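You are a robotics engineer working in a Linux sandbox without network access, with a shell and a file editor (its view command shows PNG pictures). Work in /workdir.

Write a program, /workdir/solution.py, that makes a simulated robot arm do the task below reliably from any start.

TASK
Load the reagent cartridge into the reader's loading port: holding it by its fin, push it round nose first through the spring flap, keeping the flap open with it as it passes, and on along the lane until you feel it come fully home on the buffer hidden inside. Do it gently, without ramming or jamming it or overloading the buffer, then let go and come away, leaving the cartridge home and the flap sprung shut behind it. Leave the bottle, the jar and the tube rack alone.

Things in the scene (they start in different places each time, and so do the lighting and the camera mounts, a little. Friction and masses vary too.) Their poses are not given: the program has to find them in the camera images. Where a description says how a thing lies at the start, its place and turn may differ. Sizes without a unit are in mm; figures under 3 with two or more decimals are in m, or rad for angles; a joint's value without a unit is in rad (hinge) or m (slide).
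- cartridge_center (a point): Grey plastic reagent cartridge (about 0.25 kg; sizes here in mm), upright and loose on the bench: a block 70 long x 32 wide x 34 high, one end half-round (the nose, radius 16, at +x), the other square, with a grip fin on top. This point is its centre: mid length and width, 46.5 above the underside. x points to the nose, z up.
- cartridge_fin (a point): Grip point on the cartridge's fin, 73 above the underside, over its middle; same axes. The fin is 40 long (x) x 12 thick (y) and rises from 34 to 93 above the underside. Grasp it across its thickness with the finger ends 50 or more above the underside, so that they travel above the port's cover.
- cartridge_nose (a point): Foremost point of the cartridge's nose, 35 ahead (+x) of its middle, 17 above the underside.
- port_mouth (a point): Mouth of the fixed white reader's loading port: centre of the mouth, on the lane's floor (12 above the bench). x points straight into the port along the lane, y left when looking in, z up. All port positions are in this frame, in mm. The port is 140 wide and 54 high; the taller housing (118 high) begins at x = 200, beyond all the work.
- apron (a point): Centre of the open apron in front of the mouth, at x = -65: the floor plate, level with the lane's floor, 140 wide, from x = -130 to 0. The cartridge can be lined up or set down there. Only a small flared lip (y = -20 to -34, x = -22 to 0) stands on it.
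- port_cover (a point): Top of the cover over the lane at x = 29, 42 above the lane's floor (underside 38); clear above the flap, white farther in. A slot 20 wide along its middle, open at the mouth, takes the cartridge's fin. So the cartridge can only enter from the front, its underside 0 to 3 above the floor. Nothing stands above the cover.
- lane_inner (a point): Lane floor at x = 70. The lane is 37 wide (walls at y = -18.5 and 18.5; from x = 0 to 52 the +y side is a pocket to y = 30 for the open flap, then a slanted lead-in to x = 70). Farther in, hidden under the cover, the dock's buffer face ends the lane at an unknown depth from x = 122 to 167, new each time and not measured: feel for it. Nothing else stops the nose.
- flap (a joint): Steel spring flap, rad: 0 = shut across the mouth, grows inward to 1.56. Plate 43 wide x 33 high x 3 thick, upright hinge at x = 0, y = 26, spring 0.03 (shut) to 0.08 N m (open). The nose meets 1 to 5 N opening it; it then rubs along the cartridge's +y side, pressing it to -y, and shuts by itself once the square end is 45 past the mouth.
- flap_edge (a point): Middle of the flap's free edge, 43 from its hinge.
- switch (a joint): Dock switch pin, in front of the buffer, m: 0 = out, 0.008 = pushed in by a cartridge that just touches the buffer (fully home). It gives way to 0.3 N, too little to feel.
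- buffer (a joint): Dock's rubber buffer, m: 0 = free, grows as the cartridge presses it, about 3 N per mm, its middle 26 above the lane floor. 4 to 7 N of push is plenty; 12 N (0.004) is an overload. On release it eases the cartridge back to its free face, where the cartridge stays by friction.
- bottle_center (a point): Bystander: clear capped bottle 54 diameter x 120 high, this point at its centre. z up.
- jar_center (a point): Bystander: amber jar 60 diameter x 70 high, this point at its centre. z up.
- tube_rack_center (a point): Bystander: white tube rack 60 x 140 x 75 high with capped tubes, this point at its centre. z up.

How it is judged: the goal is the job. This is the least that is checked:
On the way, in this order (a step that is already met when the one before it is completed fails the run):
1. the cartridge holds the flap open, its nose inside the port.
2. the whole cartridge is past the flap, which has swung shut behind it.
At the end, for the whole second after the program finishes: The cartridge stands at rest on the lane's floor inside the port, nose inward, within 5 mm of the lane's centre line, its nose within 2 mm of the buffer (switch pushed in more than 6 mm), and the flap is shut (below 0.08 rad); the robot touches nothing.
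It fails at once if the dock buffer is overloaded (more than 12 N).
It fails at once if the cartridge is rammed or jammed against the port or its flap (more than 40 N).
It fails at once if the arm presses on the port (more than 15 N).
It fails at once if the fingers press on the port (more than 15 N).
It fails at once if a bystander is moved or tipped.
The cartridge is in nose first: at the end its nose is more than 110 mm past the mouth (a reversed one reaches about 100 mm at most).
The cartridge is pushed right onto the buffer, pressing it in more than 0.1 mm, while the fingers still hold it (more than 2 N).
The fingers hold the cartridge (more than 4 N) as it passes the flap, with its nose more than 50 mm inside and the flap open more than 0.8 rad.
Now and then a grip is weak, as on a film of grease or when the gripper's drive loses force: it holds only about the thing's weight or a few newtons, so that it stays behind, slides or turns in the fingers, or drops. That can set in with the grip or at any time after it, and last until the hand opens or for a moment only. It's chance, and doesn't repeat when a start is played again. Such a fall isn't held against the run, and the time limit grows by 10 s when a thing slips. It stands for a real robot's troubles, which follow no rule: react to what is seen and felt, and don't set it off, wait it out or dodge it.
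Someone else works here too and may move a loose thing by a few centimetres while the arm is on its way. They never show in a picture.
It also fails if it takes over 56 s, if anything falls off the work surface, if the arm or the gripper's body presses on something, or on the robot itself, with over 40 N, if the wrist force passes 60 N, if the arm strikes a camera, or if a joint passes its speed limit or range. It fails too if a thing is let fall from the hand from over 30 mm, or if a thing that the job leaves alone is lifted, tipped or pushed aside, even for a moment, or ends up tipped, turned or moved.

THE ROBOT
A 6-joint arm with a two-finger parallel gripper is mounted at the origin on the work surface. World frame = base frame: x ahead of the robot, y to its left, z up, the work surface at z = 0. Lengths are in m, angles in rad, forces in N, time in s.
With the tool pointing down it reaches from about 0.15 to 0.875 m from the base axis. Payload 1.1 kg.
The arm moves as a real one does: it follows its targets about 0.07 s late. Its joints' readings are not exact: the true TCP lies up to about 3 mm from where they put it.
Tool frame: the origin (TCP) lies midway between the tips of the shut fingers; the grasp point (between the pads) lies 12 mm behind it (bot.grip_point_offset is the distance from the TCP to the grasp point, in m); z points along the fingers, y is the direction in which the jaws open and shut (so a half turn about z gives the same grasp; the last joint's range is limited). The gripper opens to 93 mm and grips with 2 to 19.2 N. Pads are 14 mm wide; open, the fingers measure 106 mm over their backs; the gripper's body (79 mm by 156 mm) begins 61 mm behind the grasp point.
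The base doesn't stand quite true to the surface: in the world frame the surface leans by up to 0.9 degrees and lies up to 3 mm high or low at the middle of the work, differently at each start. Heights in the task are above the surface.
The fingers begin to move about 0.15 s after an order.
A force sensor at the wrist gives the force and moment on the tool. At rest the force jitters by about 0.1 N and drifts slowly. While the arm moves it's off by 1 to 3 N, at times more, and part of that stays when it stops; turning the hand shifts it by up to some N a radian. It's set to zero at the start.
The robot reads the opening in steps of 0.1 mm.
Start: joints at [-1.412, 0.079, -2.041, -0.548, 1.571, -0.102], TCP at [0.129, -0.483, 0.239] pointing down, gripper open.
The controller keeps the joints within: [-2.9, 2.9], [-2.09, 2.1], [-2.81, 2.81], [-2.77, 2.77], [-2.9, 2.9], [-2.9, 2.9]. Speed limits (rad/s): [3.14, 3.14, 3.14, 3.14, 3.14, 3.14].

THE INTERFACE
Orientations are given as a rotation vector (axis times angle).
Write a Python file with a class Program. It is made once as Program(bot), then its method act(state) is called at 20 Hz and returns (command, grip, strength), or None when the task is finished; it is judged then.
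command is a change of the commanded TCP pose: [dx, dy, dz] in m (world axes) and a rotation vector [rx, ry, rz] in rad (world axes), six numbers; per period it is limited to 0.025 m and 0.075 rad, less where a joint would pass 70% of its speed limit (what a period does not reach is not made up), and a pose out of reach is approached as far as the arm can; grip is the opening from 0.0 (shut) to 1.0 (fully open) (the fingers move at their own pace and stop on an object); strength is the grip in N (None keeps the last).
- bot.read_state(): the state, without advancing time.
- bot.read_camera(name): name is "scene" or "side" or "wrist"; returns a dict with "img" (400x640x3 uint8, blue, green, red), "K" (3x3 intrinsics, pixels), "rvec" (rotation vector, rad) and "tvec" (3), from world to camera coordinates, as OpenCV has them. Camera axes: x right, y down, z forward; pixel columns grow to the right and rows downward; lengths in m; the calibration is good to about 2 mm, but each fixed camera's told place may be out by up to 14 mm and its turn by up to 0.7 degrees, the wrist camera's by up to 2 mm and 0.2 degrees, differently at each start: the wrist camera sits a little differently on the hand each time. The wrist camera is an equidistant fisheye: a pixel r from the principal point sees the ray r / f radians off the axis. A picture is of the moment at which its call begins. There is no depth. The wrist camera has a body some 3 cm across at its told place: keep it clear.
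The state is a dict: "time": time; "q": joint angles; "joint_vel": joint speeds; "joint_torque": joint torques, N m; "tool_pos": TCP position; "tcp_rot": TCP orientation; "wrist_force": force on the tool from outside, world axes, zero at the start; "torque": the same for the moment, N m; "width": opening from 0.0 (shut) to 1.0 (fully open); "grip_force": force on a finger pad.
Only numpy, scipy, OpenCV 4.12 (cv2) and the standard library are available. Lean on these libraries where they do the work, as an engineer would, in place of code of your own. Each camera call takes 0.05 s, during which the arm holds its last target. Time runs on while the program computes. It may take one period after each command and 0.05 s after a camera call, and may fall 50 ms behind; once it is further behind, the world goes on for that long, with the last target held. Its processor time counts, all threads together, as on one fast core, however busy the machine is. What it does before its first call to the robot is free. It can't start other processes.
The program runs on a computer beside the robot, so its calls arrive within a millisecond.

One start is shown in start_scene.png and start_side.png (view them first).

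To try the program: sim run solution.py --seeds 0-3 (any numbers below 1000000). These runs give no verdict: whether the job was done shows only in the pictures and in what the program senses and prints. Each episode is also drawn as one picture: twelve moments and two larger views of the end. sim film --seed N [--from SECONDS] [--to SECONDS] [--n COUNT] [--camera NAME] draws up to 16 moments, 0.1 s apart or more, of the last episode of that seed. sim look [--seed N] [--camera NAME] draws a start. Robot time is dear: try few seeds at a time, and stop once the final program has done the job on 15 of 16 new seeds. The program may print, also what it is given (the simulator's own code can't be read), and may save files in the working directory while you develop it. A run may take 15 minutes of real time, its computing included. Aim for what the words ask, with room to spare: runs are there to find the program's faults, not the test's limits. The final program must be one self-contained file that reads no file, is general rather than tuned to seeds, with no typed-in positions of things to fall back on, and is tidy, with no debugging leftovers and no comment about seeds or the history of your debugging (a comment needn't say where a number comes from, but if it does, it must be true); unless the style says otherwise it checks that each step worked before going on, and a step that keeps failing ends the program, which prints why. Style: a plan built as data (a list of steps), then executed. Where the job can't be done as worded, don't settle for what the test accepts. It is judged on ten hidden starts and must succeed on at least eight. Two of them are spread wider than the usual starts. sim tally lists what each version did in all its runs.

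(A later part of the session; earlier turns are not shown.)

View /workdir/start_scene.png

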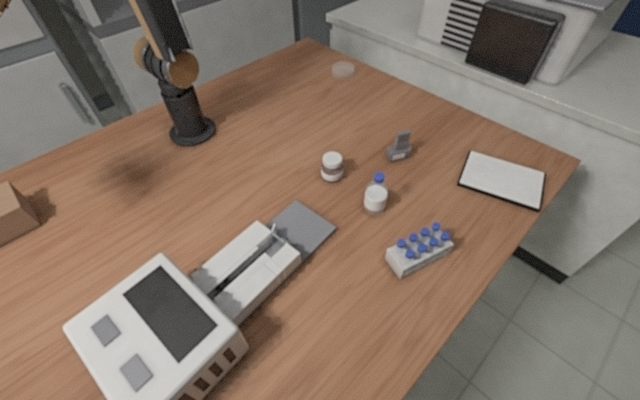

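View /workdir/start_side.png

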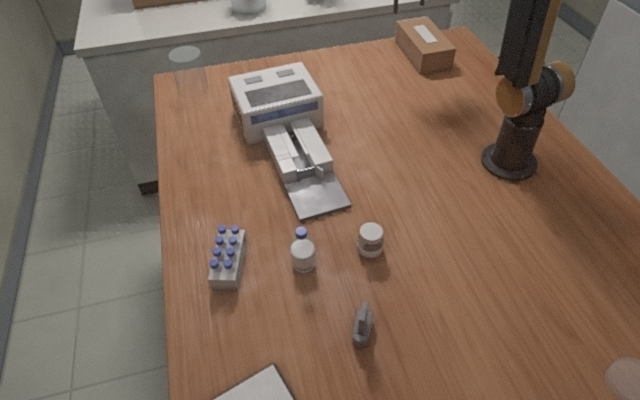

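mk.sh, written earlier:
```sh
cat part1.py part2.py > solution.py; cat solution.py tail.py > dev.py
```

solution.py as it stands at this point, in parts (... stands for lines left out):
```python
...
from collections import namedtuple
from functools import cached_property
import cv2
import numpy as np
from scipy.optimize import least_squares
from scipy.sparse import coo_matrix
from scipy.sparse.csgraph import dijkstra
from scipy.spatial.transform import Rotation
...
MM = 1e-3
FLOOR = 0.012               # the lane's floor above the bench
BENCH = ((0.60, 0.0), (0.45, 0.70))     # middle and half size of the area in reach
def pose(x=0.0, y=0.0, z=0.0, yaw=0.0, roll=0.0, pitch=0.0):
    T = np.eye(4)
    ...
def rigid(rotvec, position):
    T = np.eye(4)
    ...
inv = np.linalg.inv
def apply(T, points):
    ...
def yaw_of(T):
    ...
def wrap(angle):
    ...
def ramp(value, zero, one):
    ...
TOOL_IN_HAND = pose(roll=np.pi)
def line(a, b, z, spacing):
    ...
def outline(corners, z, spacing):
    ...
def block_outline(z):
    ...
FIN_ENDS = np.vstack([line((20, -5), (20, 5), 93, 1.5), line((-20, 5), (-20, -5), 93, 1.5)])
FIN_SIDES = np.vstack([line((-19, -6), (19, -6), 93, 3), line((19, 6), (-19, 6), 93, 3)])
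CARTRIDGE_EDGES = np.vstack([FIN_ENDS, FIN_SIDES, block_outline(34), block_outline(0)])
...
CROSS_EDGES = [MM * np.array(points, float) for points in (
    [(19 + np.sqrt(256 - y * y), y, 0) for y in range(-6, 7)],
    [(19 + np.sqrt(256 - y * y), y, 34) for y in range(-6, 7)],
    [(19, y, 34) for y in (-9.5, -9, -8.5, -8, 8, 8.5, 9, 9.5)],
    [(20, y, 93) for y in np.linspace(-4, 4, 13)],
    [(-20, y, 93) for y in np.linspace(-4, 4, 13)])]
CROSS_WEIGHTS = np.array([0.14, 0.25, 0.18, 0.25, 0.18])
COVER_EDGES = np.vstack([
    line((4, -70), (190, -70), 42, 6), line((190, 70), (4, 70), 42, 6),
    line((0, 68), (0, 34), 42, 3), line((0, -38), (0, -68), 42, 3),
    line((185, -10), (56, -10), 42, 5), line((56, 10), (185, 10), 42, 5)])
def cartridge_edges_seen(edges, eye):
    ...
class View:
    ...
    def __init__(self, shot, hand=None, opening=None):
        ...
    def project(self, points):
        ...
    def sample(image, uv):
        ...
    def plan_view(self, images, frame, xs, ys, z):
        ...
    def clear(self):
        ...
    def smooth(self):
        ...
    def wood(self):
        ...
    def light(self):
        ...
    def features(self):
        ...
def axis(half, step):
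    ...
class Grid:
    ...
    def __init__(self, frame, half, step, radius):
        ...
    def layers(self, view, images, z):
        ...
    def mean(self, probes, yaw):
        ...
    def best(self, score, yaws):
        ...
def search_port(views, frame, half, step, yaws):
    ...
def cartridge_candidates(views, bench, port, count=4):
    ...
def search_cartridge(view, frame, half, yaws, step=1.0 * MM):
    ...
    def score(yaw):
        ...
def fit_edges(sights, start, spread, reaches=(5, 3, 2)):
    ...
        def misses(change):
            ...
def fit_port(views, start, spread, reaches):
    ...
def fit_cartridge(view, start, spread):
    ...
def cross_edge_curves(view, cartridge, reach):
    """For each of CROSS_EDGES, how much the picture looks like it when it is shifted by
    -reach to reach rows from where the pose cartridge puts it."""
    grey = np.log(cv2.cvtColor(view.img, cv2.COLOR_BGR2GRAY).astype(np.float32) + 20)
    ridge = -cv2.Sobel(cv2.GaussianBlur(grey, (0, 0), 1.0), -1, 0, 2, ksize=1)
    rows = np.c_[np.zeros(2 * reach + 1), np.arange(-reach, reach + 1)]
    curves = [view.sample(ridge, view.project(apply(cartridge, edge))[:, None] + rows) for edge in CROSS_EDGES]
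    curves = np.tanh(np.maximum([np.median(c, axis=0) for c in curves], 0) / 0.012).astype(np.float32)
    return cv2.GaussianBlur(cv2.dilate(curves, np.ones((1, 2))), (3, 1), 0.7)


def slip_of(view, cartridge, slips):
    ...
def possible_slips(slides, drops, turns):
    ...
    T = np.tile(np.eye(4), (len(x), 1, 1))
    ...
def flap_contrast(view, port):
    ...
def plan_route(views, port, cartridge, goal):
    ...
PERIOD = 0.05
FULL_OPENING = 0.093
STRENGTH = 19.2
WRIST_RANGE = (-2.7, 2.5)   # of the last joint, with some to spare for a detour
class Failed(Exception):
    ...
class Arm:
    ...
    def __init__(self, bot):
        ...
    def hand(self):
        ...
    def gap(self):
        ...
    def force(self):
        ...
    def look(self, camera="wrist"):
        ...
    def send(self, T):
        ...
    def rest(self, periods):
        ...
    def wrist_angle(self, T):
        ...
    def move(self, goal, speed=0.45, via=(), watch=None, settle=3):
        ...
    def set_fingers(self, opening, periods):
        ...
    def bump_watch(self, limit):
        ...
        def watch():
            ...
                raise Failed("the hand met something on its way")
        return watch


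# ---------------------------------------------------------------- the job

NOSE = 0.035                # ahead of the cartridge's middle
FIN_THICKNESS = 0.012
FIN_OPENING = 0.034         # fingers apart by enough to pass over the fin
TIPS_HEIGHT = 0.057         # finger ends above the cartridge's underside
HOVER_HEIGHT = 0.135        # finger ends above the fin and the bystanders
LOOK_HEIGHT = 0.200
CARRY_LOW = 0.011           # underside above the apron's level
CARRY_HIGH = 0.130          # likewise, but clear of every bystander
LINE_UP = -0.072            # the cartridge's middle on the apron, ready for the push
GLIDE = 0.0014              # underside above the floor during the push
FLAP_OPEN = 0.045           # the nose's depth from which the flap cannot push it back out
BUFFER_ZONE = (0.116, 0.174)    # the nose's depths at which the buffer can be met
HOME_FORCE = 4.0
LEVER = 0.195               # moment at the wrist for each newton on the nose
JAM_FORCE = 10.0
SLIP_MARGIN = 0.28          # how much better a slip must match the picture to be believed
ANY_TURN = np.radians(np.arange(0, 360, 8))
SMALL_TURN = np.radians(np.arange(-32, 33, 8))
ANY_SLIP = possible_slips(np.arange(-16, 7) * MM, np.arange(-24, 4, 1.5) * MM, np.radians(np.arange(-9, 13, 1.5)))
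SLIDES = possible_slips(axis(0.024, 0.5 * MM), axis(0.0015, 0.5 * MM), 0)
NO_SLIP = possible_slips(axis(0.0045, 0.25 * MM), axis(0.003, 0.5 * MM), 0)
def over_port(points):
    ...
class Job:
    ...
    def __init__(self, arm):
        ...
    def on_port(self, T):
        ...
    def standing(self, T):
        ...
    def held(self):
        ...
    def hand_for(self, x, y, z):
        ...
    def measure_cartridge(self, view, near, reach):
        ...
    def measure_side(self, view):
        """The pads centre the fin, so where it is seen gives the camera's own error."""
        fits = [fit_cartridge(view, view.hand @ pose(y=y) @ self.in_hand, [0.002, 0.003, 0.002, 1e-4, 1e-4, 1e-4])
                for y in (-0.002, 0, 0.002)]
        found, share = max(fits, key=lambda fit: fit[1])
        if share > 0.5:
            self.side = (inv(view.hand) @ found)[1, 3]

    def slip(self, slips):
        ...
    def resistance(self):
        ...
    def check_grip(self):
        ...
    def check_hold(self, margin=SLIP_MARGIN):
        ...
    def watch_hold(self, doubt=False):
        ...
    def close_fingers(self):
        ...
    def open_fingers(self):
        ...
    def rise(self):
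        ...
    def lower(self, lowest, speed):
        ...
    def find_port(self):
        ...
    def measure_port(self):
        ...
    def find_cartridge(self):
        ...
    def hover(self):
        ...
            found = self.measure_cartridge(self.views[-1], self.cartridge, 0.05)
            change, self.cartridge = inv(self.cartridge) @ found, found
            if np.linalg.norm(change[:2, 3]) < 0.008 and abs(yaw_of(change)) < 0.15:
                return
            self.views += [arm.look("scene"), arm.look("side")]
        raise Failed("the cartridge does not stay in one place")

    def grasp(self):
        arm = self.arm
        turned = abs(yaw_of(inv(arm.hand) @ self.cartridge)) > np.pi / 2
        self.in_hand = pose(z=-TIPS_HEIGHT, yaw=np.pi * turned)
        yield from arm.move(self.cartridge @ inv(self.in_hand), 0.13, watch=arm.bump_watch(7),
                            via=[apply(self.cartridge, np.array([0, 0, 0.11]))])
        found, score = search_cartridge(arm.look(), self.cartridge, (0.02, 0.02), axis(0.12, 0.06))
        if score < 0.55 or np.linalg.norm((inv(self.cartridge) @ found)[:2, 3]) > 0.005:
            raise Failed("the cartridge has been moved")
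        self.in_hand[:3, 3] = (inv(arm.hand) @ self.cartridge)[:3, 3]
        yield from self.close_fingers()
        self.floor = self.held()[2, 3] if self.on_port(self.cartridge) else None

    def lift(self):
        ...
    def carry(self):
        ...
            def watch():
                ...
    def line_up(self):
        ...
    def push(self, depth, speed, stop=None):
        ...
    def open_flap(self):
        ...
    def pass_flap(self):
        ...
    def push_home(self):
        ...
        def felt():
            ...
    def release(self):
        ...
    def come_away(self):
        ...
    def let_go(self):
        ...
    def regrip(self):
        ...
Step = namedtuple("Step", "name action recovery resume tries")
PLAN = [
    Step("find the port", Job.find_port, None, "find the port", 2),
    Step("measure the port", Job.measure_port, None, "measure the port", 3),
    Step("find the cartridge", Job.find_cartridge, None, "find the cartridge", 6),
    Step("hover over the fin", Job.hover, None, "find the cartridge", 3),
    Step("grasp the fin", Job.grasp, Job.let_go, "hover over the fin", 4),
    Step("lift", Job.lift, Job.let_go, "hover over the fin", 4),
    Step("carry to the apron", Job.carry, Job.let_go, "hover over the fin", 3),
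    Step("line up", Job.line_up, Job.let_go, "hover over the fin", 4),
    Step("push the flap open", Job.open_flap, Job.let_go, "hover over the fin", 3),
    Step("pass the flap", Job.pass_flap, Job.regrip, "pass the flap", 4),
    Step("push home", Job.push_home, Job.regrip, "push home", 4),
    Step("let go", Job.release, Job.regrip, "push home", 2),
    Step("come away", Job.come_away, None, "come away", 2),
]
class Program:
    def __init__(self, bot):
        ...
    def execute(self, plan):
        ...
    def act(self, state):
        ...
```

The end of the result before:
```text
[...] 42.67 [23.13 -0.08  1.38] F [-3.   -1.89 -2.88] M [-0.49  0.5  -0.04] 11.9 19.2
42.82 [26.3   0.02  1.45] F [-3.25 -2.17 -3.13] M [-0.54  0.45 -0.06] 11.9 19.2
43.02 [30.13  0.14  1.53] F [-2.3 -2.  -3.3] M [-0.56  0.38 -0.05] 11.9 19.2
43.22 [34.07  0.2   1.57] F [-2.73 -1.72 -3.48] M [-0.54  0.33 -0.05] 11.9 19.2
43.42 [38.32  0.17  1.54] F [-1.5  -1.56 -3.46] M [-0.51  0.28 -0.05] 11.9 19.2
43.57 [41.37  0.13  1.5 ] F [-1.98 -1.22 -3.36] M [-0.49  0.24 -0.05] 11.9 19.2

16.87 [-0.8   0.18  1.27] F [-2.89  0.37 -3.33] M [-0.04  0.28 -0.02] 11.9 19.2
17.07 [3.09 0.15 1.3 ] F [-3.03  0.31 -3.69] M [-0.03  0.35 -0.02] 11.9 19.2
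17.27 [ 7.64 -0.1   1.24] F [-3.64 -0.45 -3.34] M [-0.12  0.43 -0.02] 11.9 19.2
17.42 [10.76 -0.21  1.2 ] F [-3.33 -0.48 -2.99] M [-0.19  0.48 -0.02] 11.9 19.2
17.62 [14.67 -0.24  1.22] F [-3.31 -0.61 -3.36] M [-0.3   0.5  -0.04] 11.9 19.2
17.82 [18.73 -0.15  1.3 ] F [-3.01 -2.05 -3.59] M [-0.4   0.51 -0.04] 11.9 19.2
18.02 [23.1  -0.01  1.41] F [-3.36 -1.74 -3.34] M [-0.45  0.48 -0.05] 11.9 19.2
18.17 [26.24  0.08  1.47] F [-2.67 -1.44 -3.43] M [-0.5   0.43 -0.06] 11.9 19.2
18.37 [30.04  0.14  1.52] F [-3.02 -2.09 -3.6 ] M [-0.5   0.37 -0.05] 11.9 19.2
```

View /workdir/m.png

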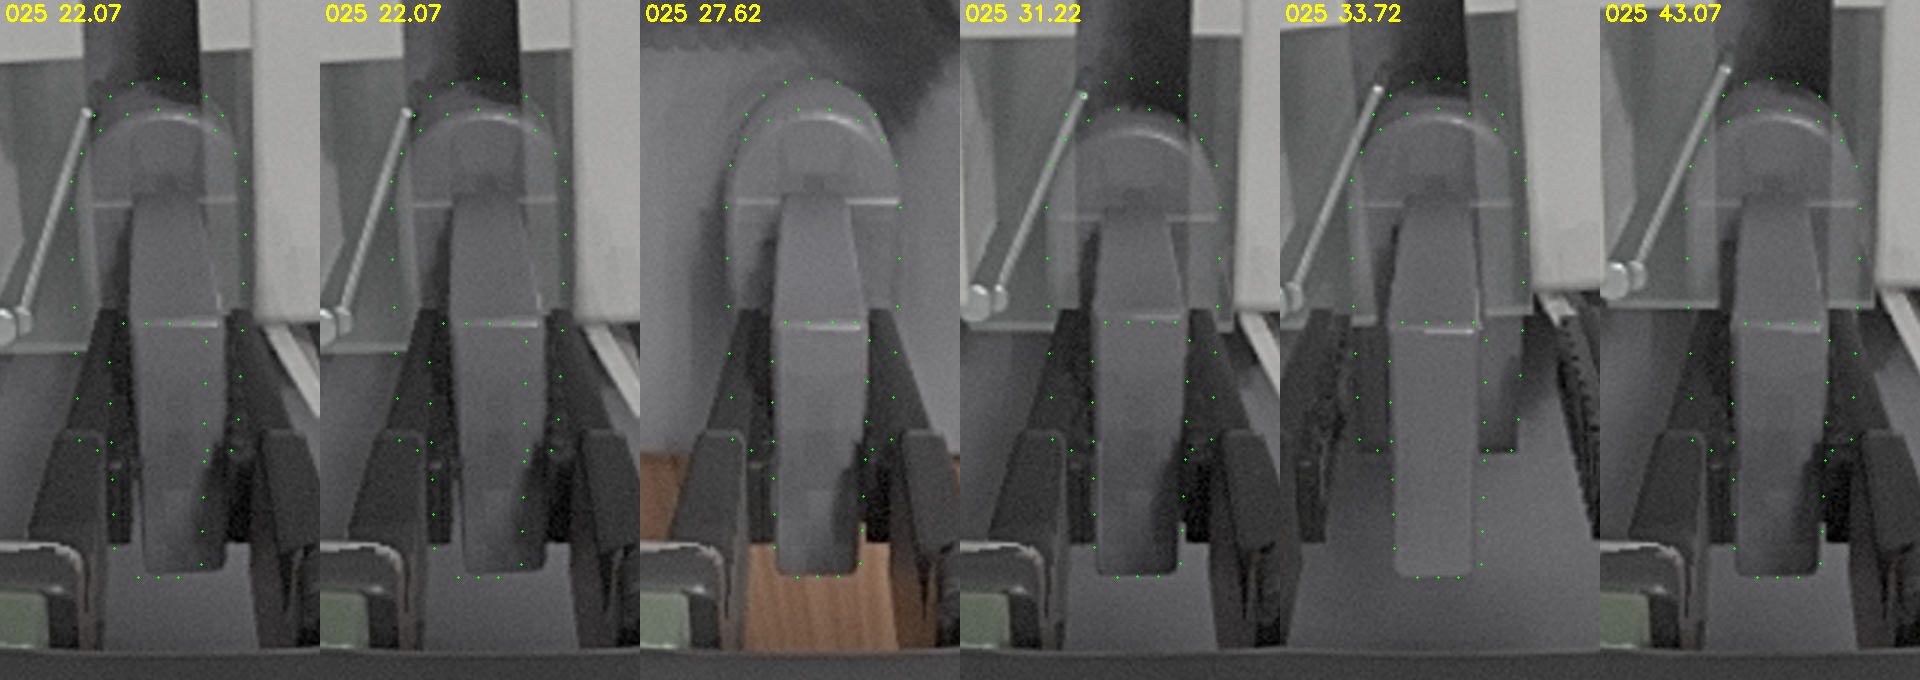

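```bash
cd /workdir; python3 - <<'E'
def rep(a,b):
    global s
    assert a in s,a
    s=s.replace(a,b)
s=open('part2.py').read()
rep('''    def grasp(self):
        arm = self.arm
''','''    def grasp(self):
        """Straddle the fin, see that it is still there, and close. In the port's mouth the
        fingers close on the lane's centre line, which draws the cartridge off the walls."""
        arm = self.arm
        place, local = self.cartridge, inv(self.port) @ self.cartridge
        if local[0, 3] + NOSE > -0.005 and abs(local[1, 3]) < 0.006 and abs(yaw_of(local)) < 0.2:
            place = self.port @ pose(local[0, 3], 0, local[2, 3])
''')
rep('''pose(z=-TIPS_HEIGHT, yaw=np.pi * turned)
        yield from arm.move(self.cartridge @ inv(self.in_hand), 0.13, watch=arm.bump_watch(7),
                            via=[apply(self.cartridge, np.array([0, 0, 0.11]))])''','''pose(0, self.side, -TIPS_HEIGHT, np.pi * turned)
        grip = place @ inv(self.in_hand)
        yield from arm.move(grip, 0.13, via=[apply(grip, np.array([0, 0, 0.05]))], watch=arm.bump_watch(7))''')
rep("view.hand @ pose(y=y) @ self.in_hand, [0.002","view.hand @ pose(y=y - self.in_hand[1, 3]) @ self.in_hand,\n                              [0.002")
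open('part2.py','w').write(s)
E
sh mk.sh
mk(){ (cat dev.py; echo "WHEN='$2'; KIND='$3'; DUR=$4"; cat inj.py) > inj_$1.py; }
mk E 'j.floor is not None and nose>.03' loose 99
sim run inj_E.py --seeds 13 | grep -v -E 'drawn|search|fit_' | sed -n '1,2p;/INJECT/,$p'; cat solution.py
```

```text
seed 13: ran (29.32 s, 0.33 s of it while the program computed)
  peaks (forces smoothed over 0.04 s; joint_speed as a share of its limit): {'wrist_N': 5.53, 'joint_speed': 0.43}; upsets: ['cartridge was moved 32 mm at 3.8 s']
          INJECT 18.52 loose
          slip 6555 [-2.0, -3.0, 3.0] 0.24
          slip 6555 [-2.0, -3.0, 1.5] 0.19
     19.3 s  push the flap open: done
          slip 6555 [-5.0, -1.5, 1.5] 0.44
          slip 6555 [-6.0, -1.5, 1.5] 0.54
     19.4 s  pass the flap: the cartridge has slipped in the fingers
          slip 679 [-7.0, -1.0, 0.0] 0.46
          slip 679 [-2.0, -1.5, 0.0] 0.07
          slip 679 [0.0, -0.5, 0.0] 0.04
          slip 481 [-0.2, 1.5, 0.0] 0.0
     23.6 s  pass the flap: done
             buffer felt at 125 mm with 5.3 N
     26.0 s  push home: done
          slip 679 [-0.5, 0.0, 0.0] 0.12
     26.5 s  let go: done
          flap 0.76
     28.0 s  come away: done
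    LOG log/026.pkl
1 run
"""Load the reagent cartridge into the reader's port, by sight and by feel.

The fixed cameras say roughly where things are; the wrist camera measures them by
fitting their known edges. The job itself is the list of steps PLAN at the end.
Lengths are in m, angles in rad and forces in N; model shapes are given in mm.
"""
from collections import namedtuple
from functools import cached_property

import cv2
import numpy as np
from scipy.optimize import least_squares
from scipy.sparse import coo_matrix
from scipy.sparse.csgraph import dijkstra
from scipy.spatial.transform import Rotation

cv2.setNumThreads(1)

MM = 1e-3
FLOOR = 0.012               # the lane's floor above the bench
BENCH = ((0.60, 0.0), (0.45, 0.70))     # middle and half size of the area in reach


# ---------------------------------------------------------------- poses

def pose(x=0.0, y=0.0, z=0.0, yaw=0.0, roll=0.0, pitch=0.0):
    T = np.eye(4)
    T[:3, :3] = Rotation.from_euler("xyz", [roll, pitch, yaw]).as_matrix()
    T[:3, 3] = x, y, z
    return T


def rigid(rotvec, position):
    T = np.eye(4)
    T[:3, :3] = Rotation.from_rotvec(np.ravel(rotvec)).as_matrix()
    T[:3, 3] = np.ravel(position)
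    return T


inv = np.linalg.inv


def apply(T, points):
    return points @ T[:3, :3].T + T[:3, 3]


def yaw_of(T):
    return np.arctan2(T[1, 0], T[0, 0])


def wrap(angle):
    return (angle + np.pi) % (2 * np.pi) - np.pi


def ramp(value, zero, one):
    return np.clip((value - zero) / (one - zero), 0.0, 1.0)


# The "hand" frame is the tool frame turned over: x to the camera's side, z up.
TOOL_IN_HAND = pose(roll=np.pi)


# ---------------------------------------------------------------- models

def line(a, b, z, spacing):
    """Rows (x, y, z, nx, ny) along a level edge; the normal is to the right of a -> b."""
    a, b = np.array(a, float), np.array(b, float)
    length = np.linalg.norm(b - a)
    n = max(2, round(length / spacing))
    xy = a + np.outer((np.arange(n) + 0.5) / n, b - a)
    dx, dy = (b - a) / length
    return np.c_[xy * MM, np.tile([z * MM, dy, -dx], (n, 1))]


def outline(corners, z, spacing):
    return np.vstack([line(a, b, z, spacing) for a, b in zip(corners, corners[1:])])


def block_outline(z):
    a = np.radians(np.linspace(-80, 80, 17))
    nose = np.c_[(19 + 16 * np.cos(a)) * MM, 16 * np.sin(a) * MM, 0 * a + z * MM, np.cos(a), np.sin(a)]
    return np.vstack([outline([(19, 16), (-35, 16)], z, 5), line((-35, 16), (-35, -16), z, 2.5),
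                      line((-35, -16), (19, -16), z, 5), nose])


# The cartridge's frame has its origin on the underside, below the middle.
FIN_ENDS = np.vstack([line((20, -5), (20, 5), 93, 1.5), line((-20, 5), (-20, -5), 93, 1.5)])
FIN_SIDES = np.vstack([line((-19, -6), (19, -6), 93, 3), line((19, 6), (-19, 6), 93, 3)])
CARTRIDGE_EDGES = np.vstack([FIN_ENDS, FIN_SIDES, block_outline(34), block_outline(0)])

# Edges across the cartridge that the wrist camera sees from the nose's end, near the middle:
# the nose's foot and top, the seam behind the nose, and the ends of the fin's top.
CROSS_EDGES = [MM * np.array(points, float) for points in (
    [(19 + np.sqrt(256 - y * y), y, 0) for y in range(-6, 7)],
    [(19 + np.sqrt(256 - y * y), y, 34) for y in range(-6, 7)],
    [(19, y, 34) for y in (-9.5, -9, -8.5, -8, 8, 8.5, 9, 9.5)],
    [(20, y, 93) for y in np.linspace(-4, 4, 13)],
    [(-20, y, 93) for y in np.linspace(-4, 4, 13)])]
CROSS_WEIGHTS = np.array([0.14, 0.25, 0.18, 0.25, 0.18])

COVER_EDGES = np.vstack([
    line((4, -70), (190, -70), 42, 6), line((190, 70), (4, 70), 42, 6),
    line((0, 68), (0, 34), 42, 3), line((0, -38), (0, -68), 42, 3),
    line((185, -10), (56, -10), 42, 5), line((56, 10), (185, 10), 42, 5)])


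def cartridge_edges_seen(edges, eye):
    """Those of the cartridge's edges that it does not itself hide from the point eye."""
    ray = eye - edges[:, :3] + 1e-9
    facing = (ray[:, :2] * edges[:, 3:]).sum(1) > 0
    t = (np.array([[[-20, -6, 34]], [[20, 6, 92]]]) * MM - edges[:, :3]) / ray
    enter, leave = t.min(0).max(1), t.max(0).min(1)
    behind_fin = (enter < leave) & (leave > 0)
    return edges[(facing | (edges[:, 2] > 0)) & ~behind_fin]


# ---------------------------------------------------------------- pictures

class View:
    """One picture with its calibration. A wrist picture knows the hand's pose and opening."""

    def __init__(self, shot, hand=None, opening=None):
        self.img = shot["img"]
        self.K = np.asarray(shot["K"], float)
        self.T = rigid(shot["rvec"], shot["tvec"])
        self.eye = inv(self.T)[:3, 3]
        self.hand, self.opening = hand, opening

    def project(self, points):
        X = apply(self.T, points)
        if self.hand is None:
            scale = 1 / np.maximum(X[..., 2], 1e-3)
        else:
            r = np.hypot(X[..., 0], X[..., 1]) + 1e-9
            scale = np.arctan2(r, X[..., 2]) / r
        return X[..., :2] * scale[..., None] * np.diag(self.K)[:2] + self.K[:2, 2]

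    @staticmethod
    def sample(image, uv):
        uv = np.ascontiguousarray(uv, np.float32)
        return cv2.remap(image, uv, None, cv2.INTER_LINEAR, borderMode=cv2.BORDER_REPLICATE)

    def plan_view(self, images, frame, xs, ys, z):
        """The images resampled on the plane z of frame, indexed [x, y]."""
        x, y = np.meshgrid(xs, ys, indexing="ij")
        uv = self.project(apply(frame, np.dstack([x, y, np.full_like(x, z)])))
        return [self.sample(image, uv) for image in images]

    @cached_property
    def clear(self):
        """1 where the picture shows the scene, 0 on its rim and on the hand."""
        mask = np.zeros(self.img.shape[:2], np.uint8)
        mask[2:-2, 2:-2] = 1
        if self.hand is not None:
            w = self.opening / 2 / MM
            for x, ys, zs in ((7, (w, w + 7), (-1, 40)), (11, (w + 1, w + 14), (38, 75)),
                              (17, (w + 3, w + 42), (73, 90)), (40, (0, 15), (115, 135)),
                              (40, (15, 40), (115, 135)), (40, (40, 85), (115, 135))):
                for side in (1, -1):
                    box = np.array([(a, side * b, c) for a in (-x, x) for b in ys for c in zs]) * MM
                    uv = self.project(apply(self.hand, box)).round().astype(np.int32)
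                    cv2.fillConvexPoly(mask, cv2.convexHull(uv), 0)
        return mask.astype(np.float32)

    @cached_property
    def smooth(self):
        return cv2.GaussianBlur(self.img.astype(np.float32), (0, 0), 0.7)

    @cached_property
    def wood(self):
        """About 1 on the bench, in light or shade, and about 0 on grey or white things."""
        b, g, r = cv2.split(self.smooth)
        warmth = (r - 0.5 * (g + b)) / (r + 40)
        return warmth / np.float32(max(np.percentile(warmth[::6, ::6], 75), 0.18))

    @cached_property
    def light(self):
        """Brightness as a multiple of the bench's."""
        grey = cv2.cvtColor(self.smooth, cv2.COLOR_BGR2GRAY)
        bench = grey[::6, ::6][self.wood[::6, ::6] > 0.7]
        return grey / np.float32(np.median(bench) if bench.size > 50 else np.median(grey))

    @cached_property
    def features(self):
        """The two channels in which edges are looked for."""
        return cv2.merge([self.light, 0.6 * self.wood])


def axis(half, step):
    n = int(round(half / step))
    return np.arange(-n, n + 1) * step


class Grid:
    """Places to try for a model, on a plane of frame, with room for its radius all round."""

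    def __init__(self, frame, half, step, radius):
        self.frame, self.step, self.margin = frame, step, int(radius / step) + 1
        self.xs, self.ys = (axis(h, step) for h in half)
        self.wide = [axis((len(a) // 2 + self.margin) * step, step) for a in (self.xs, self.ys)]

    def layers(self, view, images, z):
        return view.plan_view(images, self.frame, *self.wide, z)

    def mean(self, probes, yaw):
        """For each place, the mean of the model's probes, which are (layer, x, y)."""
        c, s = float(np.cos(yaw)) / self.step, float(np.sin(yaw)) / self.step
        total = np.zeros((len(self.xs), len(self.ys)), np.float32)
        for layer, x, y in probes:
            i, j = self.margin + round(c * x - s * y), self.margin + round(s * x + c * y)
            total += layer[i:i + len(self.xs), j:j + len(self.ys)]
        return total / len(probes)

    def best(self, score, yaws):
        """The pose with the highest score(yaw), and that score."""
        peaks = [(*cv2.minMaxLoc(score(yaw))[1::2], yaw) for yaw in yaws]
        value, (j, i), yaw = max(peaks)
        return self.frame @ pose(self.xs[i], self.ys[j], 0, yaw), value


def search_port(views, frame, half, step, yaws):
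    """Best place for a tongue of grey apron and white, slotted cover with bench round it."""
    grid = Grid(frame, half, step, 0.26)
    low, high = [], []
    for view in views:
        wood = ramp(view.wood, 0.25, 0.6)
        white = (1 - wood) * ramp(view.light, 0.9, 1.5)
        low.append(grid.layers(view, [wood * view.clear, (1 - wood - 0.5 * white) * view.clear], 0))
        high.append(grid.layers(view, [white * view.clear, (1 - wood - 0.7 * white) * view.clear], 0.042))
    bench, grey, white, dark = (cv2.GaussianBlur(layer, (0, 0), 0.8)
                                for layer in (*np.mean(low, axis=0), *np.mean(high, axis=0)))
    d = 1.7 * step / MM         # how far from an edge a probe stands
    groups = [
        [(bench, x, 70 + d) for x in (-120, -80, -40, 30, 90, 150)],
        [(bench, x, -70 - d) for x in (-120, -80, -40, 30, 90, 150)],
        [(bench, -130 - d, y) for y in (-55, -20, 0, 20, 55)],
        [(grey, x, y) for x in (d - 130, -75, -35) for y in (d - 70, 0, 70 - d)],
        [(white, x, y) for x in (d, 45, 90, 135) for y in (d - 70, 70 - d)],
        [(white, x, y) for x in (d, 70, 130) for y in (-40, 40)],
        [(dark, x, 0) for x in (25, 70, 110, 150)]]
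    groups = [[(layer, x * MM, y * MM) for layer, x, y in group] for group in groups]
    return grid.best(lambda yaw: np.prod([grid.mean(group, yaw) for group in groups], axis=0), yaws)


def cartridge_candidates(views, bench, port, count=4):
    """Places, best first, where something small and grey stands up from the bench."""
    step = 0.005
    xs, ys = axis(BENCH[1][0], step), axis(BENCH[1][1], step)
    total, weight = 0, 0
    for view in views:
        thing = ramp(view.wood, 0.8, 0.55) * view.clear
        other = np.maximum(ramp(view.light, 1.2, 1.5), ramp(view.wood, -0.3, -0.6))
        grey = thing * (1 - other) * ramp(view.light, 0.3, 0.5)
        layers = [view.plan_view([grey, thing * other, thing, view.clear], bench, xs, ys, z)
                  for z in (0.012, 0.034, 0.055, 0.080)]
        grey, other, thing, clear = np.mean(layers, axis=0)
        score = (cv2.GaussianBlur(grey, (0, 0), 1.0) - cv2.GaussianBlur(other, (0, 0), 3.0)
                 - cv2.blur(thing, (31, 31)))
        slack = 7 if view.hand is None else 3       # the fixed cameras' calibration is loose
        total = total + cv2.GaussianBlur(cv2.dilate(score, np.ones((slack, slack))), (0, 0), 1.5) * clear
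        weight = weight + clear
    score = total / np.maximum(weight, 2)
    x, y = np.meshgrid(xs, ys, indexing="ij")
    on_port = apply(inv(port) @ bench, np.dstack([x, y, 0 * x]))
    score[(abs(on_port[..., 0] - 0.035) < 0.17) & (abs(on_port[..., 1]) < 0.08)] = -1
    score[(abs(on_port[..., 0] - 0.31) < 0.14) & (abs(on_port[..., 1]) < 0.14)] = -1
    radius = np.hypot(x + bench[0, 3], y + bench[1, 3])
    score[(radius < 0.22) | (radius > 0.80)] = -1
    found = []
    for _ in range(count):
        i, j = np.unravel_index(score.argmax(), score.shape)
        found.append(bench @ pose(xs[i], ys[j]))
        score[np.hypot(x - xs[i], y - ys[j]) < 0.06] = -1
    return found


def search_cartridge(view, frame, half, yaws, step=1.0 * MM):
    """Best place for an upright cartridge near frame, by its edges and its grey top."""
    grid = Grid(frame, half, step, 0.04)
    doubled = (np.arange(12) * np.pi / 6).astype(np.float32)     # twice each edge direction
    grey = ramp(view.wood, 0.7, 0.4) * ramp(view.light, 1.75, 1.45) * ramp(view.wood, -0.9, -0.6)
    edge_layers, grey_layers = {}, {}
    for z in (0, 34, 93):
        image, clear, grey_layers[z] = grid.layers(view, [view.features, view.clear, grey], z * MM)
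        gx, gy = (cv2.Sobel(image, -1, *order, scale=1 / 8) for order in ((0, 1), (1, 0)))
        xx, xy, yy = (cv2.GaussianBlur((a * b).sum(2) * clear, (0, 0), 0.6)
                      for a, b in ((gx, gx), (gx, gy), (gy, gy)))
        strength = np.tanh(np.sqrt(xx + yy) / 0.07) / (xx + yy + 1e-9)
        edge_layers[z] = [strength * np.maximum((xx - yy) * np.cos(a) + 2 * xy * np.sin(a), 0) for a in doubled]
    top = [(grey_layers[93], x * MM, 0.0) for x in (-15, 0, 15)]
    top += [(grey_layers[34], x * MM, y * MM) for x in (-30, -5, 22) for y in (-11, 11)]

    def score(yaw):
        edges = cartridge_edges_seen(CARTRIDGE_EDGES, apply(inv(frame @ pose(yaw=yaw)), view.eye))
        bins = np.round((np.arctan2(edges[:, 4], edges[:, 3]) + yaw) * 12 / np.pi).astype(int) % 12
        probes = [(edge_layers[round(z / MM)][k], x, y) for (x, y, z), k in zip(edges[:, :3].tolist(), bins)]
        return 0.7 * grid.mean(probes, yaw) + 0.3 * grid.mean(top, yaw)

    return grid.best(score, yaws)


def fit_edges(sights, start, spread, reaches=(5, 3, 2)):
    """Refine a pose so that model edges lie on the pictures' edges.

    sights is a list of (view, edges); spread holds the start's uncertainty
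    in each of pose()'s arguments. Returns the pose and the share of edge points that fit,
    lengthwise or crosswise, whichever is less."""
    spread, change = np.array(spread), np.zeros(6)
    for reach in reaches:
        T, matches = start @ pose(*change * spread), []
        offsets = np.arange(-reach - 1, reach + 1.1, 0.5)
        for view, edges in sights:
            points = edges[:, :3]
            uv = view.project(apply(T, points))
            along = view.project(apply(T, points + np.c_[-edges[:, 4], edges[:, 3], 0 * edges[:, 2]] * MM)) - uv
< truncated lines 338-700 >
...lf.standing(self.arm.hand @ self.in_hand)
        self.holding = False
        yield from self.arm.set_fingers(FIN_OPENING, 2)

    def rise(self):
        up = HOVER_HEIGHT - (inv(self.standing(self.arm.target)) @ self.arm.target)[2, 3]
        yield from self.arm.move(self.arm.target @ pose(z=max(up, 0)), 0.25, settle=0)

    def lower(self, lowest, speed):
        """Go down until the cartridge is felt to stand, and return its height in the port's
        frame; None if it gets as low as lowest without."""
        arm = self.arm
        free = yield from arm.rest(4)
        while (arm.force - free)[2] < 1.6:
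            if self.held()[2, 3] < lowest:
                return None
            yield from arm.send(arm.target @ pose(z=-speed * PERIOD))
        height = self.held()[2, 3]
        yield from arm.send(arm.target @ pose(z=speed * 2 * PERIOD))
        return height

    # ----- steps

    def find_port(self):
        views = [self.arm.look("scene"), self.arm.look("side")]
        self.port, score = search_port(views, pose(*BENCH[0], FLOOR), BENCH[1], 0.008,
                                       np.radians(np.arange(0, 360, 5)))
        yield from self.arm.rest(1)
        if score < 0.02:
            raise Failed("the reader is not in the pictures")

    def measure_port(self):
        """Two pictures from along the lane give its place, direction and slope."""
        arm = self.arm
        yield from arm.move(self.port @ pose(0.03, 0, LOOK_HEIGHT))
        far = arm.look()
        port, _ = search_port([far], self.port, (0.06, 0.045), 0.003, axis(0.24, 0.024))
        port, share = fit_port([far], port, [0.01, 0.01, 0.005, 0.05, 0.003, 0.003], (10, 5, 2))
        self.port = port
        if share < 0.6:
            raise Failed("the port's edges are not where they should be")
        yield from arm.move(port @ pose(-0.075, 0, LOOK_HEIGHT))
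        port, share = fit_port([far, arm.look()], port, [0.003, 0.003, 0.003, 0.02, 0.01, 0.01], (4, 2))
        if share < 0.6:
            raise Failed("the two views of the port disagree")
        self.port = port

    def find_cartridge(self):
        """Look down on the likeliest place that has not been tried yet."""
        arm = self.arm
        if not self.guesses:
            self.views = [arm.look("scene"), arm.look("side")]
            self.guesses = cartridge_candidates(self.views, pose(*BENCH[0]), self.port)
        guess = self.guesses.pop(0)
        x, y = guess[:2, 3] * min(1, 0.72 / np.linalg.norm(guess[:2, 3]))
        arm.opening = FULL_OPENING
        yield from arm.move(pose(x, y, LOOK_HEIGHT + FLOOR, np.arctan2(y, x)))
        self.views.append(arm.look())
        self.cartridge = self.measure_cartridge(self.views[-1], guess, 0.07)

    def hover(self):
        """Get over the fin, the camera at the nose's end if the wrist can turn that far."""
        arm = self.arm
        arm.opening = FIN_OPENING
        apron = (self.port @ pose(LINE_UP))[:3, 3]
        for _ in range(3):
            self.guesses = [self.cartridge]
            above = self.cartridge @ pose(z=HOVER_HEIGHT)
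            here = arm.wrist_angle(above)
            there = here + np.arctan2(apron[1], apron[0]) - np.arctan2(above[1, 3], above[0, 3])
            if min(here, there) < WRIST_RANGE[0] or max(here, there) > WRIST_RANGE[1]:
                above = above @ pose(yaw=np.pi)
            yield from arm.move(above)
            self.views.append(arm.look())
            found = self.measure_cartridge(self.views[-1], self.cartridge, 0.05)
            change, self.cartridge = inv(self.cartridge) @ found, found
            if np.linalg.norm(change[:2, 3]) < 0.008 and abs(yaw_of(change)) < 0.15:
                return
            self.views += [arm.look("scene"), arm.look("side")]
        raise Failed("the cartridge does not stay in one place")

    def grasp(self):
        """Straddle the fin, see that it is still there, and close. In the port's mouth the
        fingers close on the lane's centre line, which draws the cartridge off the walls."""
        arm = self.arm
        place, local = self.cartridge, inv(self.port) @ self.cartridge
        if local[0, 3] + NOSE > -0.005 and abs(local[1, 3]) < 0.006 and abs(yaw_of(local)) < 0.2:
            place = self.port @ pose(local[0, 3], 0, local[2, 3])
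        turned = abs(yaw_of(inv(arm.hand) @ self.cartridge)) > np.pi / 2
        self.in_hand = pose(0, self.side, -TIPS_HEIGHT, np.pi * turned)
        grip = place @ inv(self.in_hand)
        yield from arm.move(grip, 0.13, via=[apply(grip, np.array([0, 0, 0.05]))], watch=arm.bump_watch(7))
        found, score = search_cartridge(arm.look(), self.cartridge, (0.02, 0.02), axis(0.12, 0.06))
        if score < 0.55 or np.linalg.norm((inv(self.cartridge) @ found)[:2, 3]) > 0.005:
            raise Failed("the cartridge has been moved")
        self.in_hand[:3, 3] = (inv(arm.hand) @ self.cartridge)[:3, 3]
        yield from self.close_fingers()
        self.floor = self.held()[2, 3] if self.on_port(self.cartridge) else None

    def lift(self):
        """Off the bench, or just off the port's floor and back out of its mouth."""
        arm = self.arm
        standing = arm.force
        if self.floor is None:
            yield from arm.move(arm.target @ pose(z=CARRY_LOW - self.held()[2, 3]), 0.08)
        else:
            back = self.port @ pose(min(LINE_UP - self.held()[0, 3], 0)) @ inv(self.port)
            yield from arm.move(arm.target @ pose(z=0.002), 0.02, settle=0)
            yield from arm.move(back @ arm.target, 0.08, watch=arm.bump_watch(JAM_FORCE), settle=0)
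        weightless = self.floor is None and (standing - arm.force)[2] < 1.0
        self.check_hold(SLIP_MARGIN / 2 if weightless else SLIP_MARGIN)

    def carry(self):
        """Round the bystanders if there is room, else over them; turn only above the apron."""
        arm = self.arm
        start = self.held()
        if self.floor is None:
            route, room = plan_route(self.views, self.port, self.port @ start, (LINE_UP, 0))
            route, low = np.c_[route, np.full(len(route), CARRY_LOW)], room > 0.006
            if not low:
                route = route[[0, 0, -1, -1]]
                route[1:3, 2] = CARRY_HIGH
            points = apply(self.port, route - start[:3, 3] + (inv(self.port) @ arm.hand)[:3, 3])
            goal = arm.target.copy()
            goal[:3, 3] = points[-1]
            bump, hanging = arm.bump_watch(9), arm.force
            corners = np.array([(x, y, 0) for x in (-NOSE, NOSE) for y in (-0.016, 0.016)])

            def watch():
                """After a slip, stop only where the cartridge can be stood on bare bench."""
                if low:
                    bump()
                    if not over_port(apply(self.held(), corners)).any():
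                        self.watch_hold(doubt=(arm.force - hanging)[2] > 1.5)

            yield from arm.move(goal, 0.13 if low else 0.2, via=points[1:-1], watch=watch, settle=0)
        self.check_grip()
        height = CARRY_LOW if self.floor is None else self.floor + 0.002
        yield from arm.move(self.hand_for(LINE_UP, 0, height), 0.1, watch=self.check_grip)

    def line_up(self):
        """Measure the port again from where the push starts, and feel for its floor."""
        arm = self.arm
        if self.in_hand[0, 0] < 0:
            raise Failed("the hand has to be turned round on the fin")
        self.check_hold()
        port, share = fit_port([arm.look()], self.port, [0.003, 0.003, 0.003, 0.002, 1e-4, 1e-4], (6, 3, 2))
        if share < 0.6:
            raise Failed("the port is not seen ahead of the cartridge")
        self.port = port @ pose(z=(inv(port) @ self.port)[2, 3])
        if self.floor is None:
            yield from arm.move(self.hand_for(LINE_UP, 0, 0.004), 0.05, settle=0)
            self.floor = yield from self.lower(-0.009, 0.008)
            if self.floor is None:
                raise Failed("the apron was not felt under the cartridge")
        yield from arm.move(self.hand_for(LINE_UP + 0.006, 0, self.floor + GLIDE + 0.0007), 0.03, settle=0)
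        self.free = yield from arm.rest(4)
        self.give = np.zeros(2)

    def push(self, depth, speed, stop=None):
        """Glide in along the lane until the nose is at depth or stop() is true.

        The joints' readings keep the cartridge on the centre line, just above the floor,
        and it gives way to the floor, the cover and the walls."""
        arm = self.arm
        x, *sent = (inv(self.port) @ arm.target @ self.in_hand)[:3, 3]
        aim = np.array([0.0, self.floor + GLIDE])
        trim = sent - aim - self.give
        while x + NOSE < depth:
            force = self.port[:3, :3].T @ (arm.force - self.free)
            if stop and stop():
                return True
            if np.linalg.norm(force) > JAM_FORCE:
                raise Failed("the cartridge is jamming")
            self.watch_hold()
            excess = force[1:] - np.clip(force[1:], (-5, -1.2), (5, 1.2))
            self.give = np.clip(self.give + 0.06 * MM * excess, -0.003, 0.003)
            trim = np.clip(trim + 0.15 * (aim + self.give - self.held()[1:3, 3]), -0.003, 0.003)
            x += speed * PERIOD
            yield from arm.send(self.hand_for(x, *(aim + self.give + trim)))
        return False

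    def open_flap(self):
        yield from self.push(-0.006, 0.04)
        yield from self.push(FLAP_OPEN, 0.025)

    def pass_flap(self):
        yield from self.push(BUFFER_ZONE[0] - 0.002, 0.04)

    def push_home(self):
        """Creep on until the buffer pushes back, then ease off: it must spring back too."""
        arm = self.arm
        forces = []

        def felt():
            forces.append(self.resistance())
            return len(forces) > 3 and forces[-1] - np.convolve(forces, np.ones(3) / 3, "valid").min() > HOME_FORCE

        if not (yield from self.push(BUFFER_ZONE[1], 0.010, felt)):
            raise Failed("the buffer was not felt")
        yield from arm.rest(6)
        pressed = self.resistance()
        slip, margin = self.slip(ANY_SLIP)
        depth = apply(self.held() @ slip, np.array([NOSE, 0, 0.026]))[0]
        again, self.stop_depth = self.stop_depth and abs(depth - self.stop_depth) < 0.004, depth
        if margin > SLIP_MARGIN and not again:
            raise Failed("the cartridge has slipped, and may only be wedged")
        for _ in range(20):
            yield from arm.send(arm.target @ pose(-0.25 * MM))
            if pressed - self.resistance() > 1.5:
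                print(f"         buffer felt at {depth / MM:.0f} mm with {pressed - min(forces):.1f} N")
                return
        raise Failed("what was felt does not push back like the buffer")

    def release(self):
        yield from self.arm.rest(2)
        yield from self.open_fingers()
        slide, margin = self.slip(SLIDES)
        if margin > SLIP_MARGIN and (self.held() @ slide)[0, 3] + NOSE < self.stop_depth - 0.005:
            raise Failed("the cartridge did not stay home")

    def come_away(self):
        yield from self.rise()
        yield from self.arm.move(self.port @ pose(-0.03, 0, 0.16), 0.3)
        if flap_contrast(self.arm.look(), self.port) < 0.1:
            raise Failed("the flap is not seen to be shut")

    # ----- ways to recover

    def let_go(self):
        """Stand the cartridge down if it still hangs in the fingers, and get clear of it."""
        if self.holding and self.arm.gap > FIN_THICKNESS / 2:
            support = (inv(self.port) @ self.standing(self.arm.hand @ self.in_hand))[2, 3]
            if self.held()[2, 3] > support + 0.007:
                yield from self.lower(support + 0.002, 0.018)
        yield from self.open_fingers()
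        yield from self.rise()

    def regrip(self):
        """Take a new hold of the fin where the cartridge stands in the lane."""
        arm = self.arm
        lost = arm.gap < FIN_THICKNESS / 2
        yield from self.open_fingers()
        if lost:
            yield from arm.move(arm.target @ pose(-0.03), 0.08)
        for _ in range(2):
            slide, _ = self.slip(SLIDES)
            yield from arm.move(self.hand_for(self.held()[0, 3] + slide[0, 3], 0, self.floor), 0.06)
            if abs(slide[0, 3]) < 0.004:
                break
        self.give = np.zeros(2)
        self.in_hand[0, 3] += self.slip(SLIDES)[0][0, 3]
        yield from self.close_fingers()


# Each action checks its own result. If it fails, the recovery is run and the plan goes on
# at the step named in resume, unless the step has used up its tries.
Step = namedtuple("Step", "name action recovery resume tries")

PLAN = [
    Step("find the port", Job.find_port, None, "find the port", 2),
    Step("measure the port", Job.measure_port, None, "measure the port", 3),
    Step("find the cartridge", Job.find_cartridge, None, "find the cartridge", 6),
    Step("hover over the fin", Job.hover, None, "find the cartridge", 3),
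    Step("grasp the fin", Job.grasp, Job.let_go, "hover over the fin", 4),
    Step("lift", Job.lift, Job.let_go, "hover over the fin", 4),
    Step("carry to the apron", Job.carry, Job.let_go, "hover over the fin", 3),
    Step("line up", Job.line_up, Job.let_go, "hover over the fin", 4),
    Step("push the flap open", Job.open_flap, Job.let_go, "hover over the fin", 3),
    Step("pass the flap", Job.pass_flap, Job.regrip, "pass the flap", 4),
    Step("push home", Job.push_home, Job.regrip, "push home", 4),
    Step("let go", Job.release, Job.regrip, "push home", 2),
    Step("come away", Job.come_away, None, "come away", 2),
]


class Program:
    def __init__(self, bot):
        self.arm = Arm(bot)
        self.job = Job(self.arm)
        self.commands = self.execute(PLAN)

    def execute(self, plan):
        names = [step.name for step in plan]
        failures = dict.fromkeys(names, 0)
        index, recovery = 0, None
        while index < len(plan):
            step = plan[index]
            try:
                if recovery:
                    yield from recovery(self.job)
                yield from step.action(self.job)
                print(f"{self.arm.state['time']:5.1f} s  {step.name}: done")
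                index, recovery = index + 1, None
            except Failed as reason:
                failures[step.name] += 1
                print(f"{self.arm.state['time']:5.1f} s  {step.name}: {reason}")
                if failures[step.name] >= step.tries:
                    print(f"Giving up: '{step.name}' keeps failing.")
                    if step.recovery:
                        yield from self.job.let_go()
                    return
                index, recovery = names.index(step.resume), step.recovery

    def act(self, state):
        self.arm.state = state
        command = next(self.commands, None)
        if command is None:
            return None
        return command, self.arm.opening / FULL_OPENING, STRENGTH
```

```bash
cd /workdir; python3 - <<'E'
def rep(a,b):
    global s
    assert a in s,a
    s=s.replace(a,b)
s=open('part2.py').read()
i=s.index("        grip = place @ inv(self.in_hand)"); j=s.index("        self.in_hand[:3, 3] = (inv(arm.hand)")
s=s[:i]+'''        for tips, speed in ((FIN_TOP + 0.01, 0.13), (TIPS_HEIGHT, 0.07)):
            above = place @ pose(z=tips - TIPS_HEIGHT) @ inv(self.in_hand)
            yield from arm.move(above, speed, watch=arm.bump_watch(6), settle=2)
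            found, score = search_cartridge(arm.look(), self.cartridge, (0.02, 0.02), axis(0.12, 0.06))
            if score < 0.55 or np.linalg.norm((inv(self.cartridge) @ found)[:2, 3]) > 0.005:
                raise Failed("the cartridge has been moved")
'''+s[j:]
rep("FIN_THICKNESS = 0.012\n","FIN_TOP = 0.093\nFIN_THICKNESS = 0.012\n")
rep("Straddle the fin, see that it is still there, and close. In the port's mouth the\n        fingers close","Straddle the fin, seeing that it is still there, and close. In the port's mouth the\n        fingers close")
rep('''        again, self.stop_depth = self.stop_depth and abs(depth - self.stop_depth) < 0.004, depth
''','''        again = self.stop_depth is not None and abs(depth - self.stop_depth) < 0.004
        self.stop_depth = depth
''')
open('part2.py','w').write(s)
s=open('part1.py').read()
rep('''        slack = 7 if view.hand is None else 3       # the fixed cameras' calibration is loose
        total = total + cv2.GaussianBlur(cv2.dilate(score, np.ones((slack, slack))), (0, 0), 1.5) * clear
''','''        score = cv2.dilate(score, np.ones((7, 7)))      # the fixed cameras' calibration is loose
        total = total + cv2.GaussianBlur(score, (0, 0), 1.5) * clear
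''')
rep("reaches=(5, 3, 2)","reaches")
rep('''def outline(corners, z, spacing):
    return np.vstack([line(a, b, z, spacing) for a, b in zip(corners, corners[1:])])


''','')
rep("outline([(19, 16), (-35, 16)], z, 5)","line((19, 16), (-35, 16), z, 5)")
rep("Grid(frame, half, step, 0.26)","Grid(frame, half, step, 0.2)")
rep('''    sights is a list of (view, edges); spread holds the start's uncertainty
    in each of pose()'s arguments. Returns the pose and the share of edge points that fit,
    lengthwise or crosswise, whichever is less."""''','''    sights is a list of (view, edges), spread the start's uncertainty in each of pose()'s
    arguments, and reaches how many pixels to search in each round. Returns the pose and the
    share of edge points that fit, lengthwise or crosswise, whichever is less."""''')
rep('''"""For each of CROSS_EDGES, how much the picture looks like it when it is shifted by
    -reach to reach rows from where the pose cartridge puts it."""''','''"""For each of CROSS_EDGES, how clear a bright line the picture has at -reach to reach
    rows from where the pose cartridge puts that edge."""''')
open('part1.py','w').write(s)
E
sh mk.sh; sim run solution.py --seeds 100-107 > f1.txt; grep -v -E ': done|printed|drawn' f1.txt; grep -c 'come away: done' f1.txt
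```

```text
seed 100: ran (38.45 s, 0.45 s of it while the program computed)
  peaks (forces smoothed over 0.04 s; joint_speed as a share of its limit): {'wrist_N': 5.22, 'joint_speed': 0.45}
     13.4 s  line up: the hand has to be turned round on the fin
             buffer felt at 167 mm with 5.2 N
seed 101: ran (30.48 s, 0.48 s of it while the program computed)
  peaks (forces smoothed over 0.04 s; joint_speed as a share of its limit): {'wrist_N': 5.51, 'joint_speed': 0.45}
             buffer felt at 137 mm with 5.3 N
seed 102: ran (31.82 s, 0.72 s of it while the program computed)
  peaks (forces smoothed over 0.04 s; joint_speed as a share of its limit): {'wrist_N': 5.58, 'joint_speed': 0.46}; upsets: ['cartridge was moved 26 mm at 3.7 s']
             buffer felt at 156 mm with 5.7 N
seed 103: ran (38.83 s, 0.58 s of it while the program computed)
  peaks (forces smoothed over 0.04 s; joint_speed as a share of its limit): {'wrist_N': 5.51, 'joint_speed': 0.45}; upsets: ['cartridge was moved 18 mm at 3.6 s']
     14.1 s  line up: the hand has to be turned round on the fin
             buffer felt at 160 mm with 5.7 N
seed 104: ran (35.83 s, 0.53 s of it while the program computed)
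  peaks (forces smoothed over 0.04 s; joint_speed as a share of its limit): {'wrist_N': 5.39, 'joint_speed': 0.45}
      5.5 s  find the cartridge: no upright cartridge is to be seen there
     14.2 s  line up: the hand has to be turned round on the fin
             buffer felt at 139 mm with 5.4 N
seed 105: ran (30.09 s, 0.34 s of it while the program computed)
  peaks (forces smoothed over 0.04 s; joint_speed as a share of its limit): {'wrist_N': 5.41, 'joint_speed': 0.44}; upsets: ['cartridge was moved 29 mm at 4.8 s']
             buffer felt at 140 mm with 5.4 N
seed 106: ran (36.18 s, 0.08 s of it while the program computed)
  peaks (forces smoothed over 0.04 s; joint_speed as a share of its limit): {'wrist_N': 5.23, 'joint_speed': 0.45}
             buffer felt at 168 mm with 5.4 N
seed 107: ran (33.89 s, 0.29 s of it while the program computed)
  peaks (forces smoothed over 0.04 s; joint_speed as a share of its limit): {'wrist_N': 5.23, 'joint_speed': 0.45}
     11.7 s  line up: the hand has to be turned round on the fin
             buffer felt at 147 mm with 5.2 N
8 run
8
```

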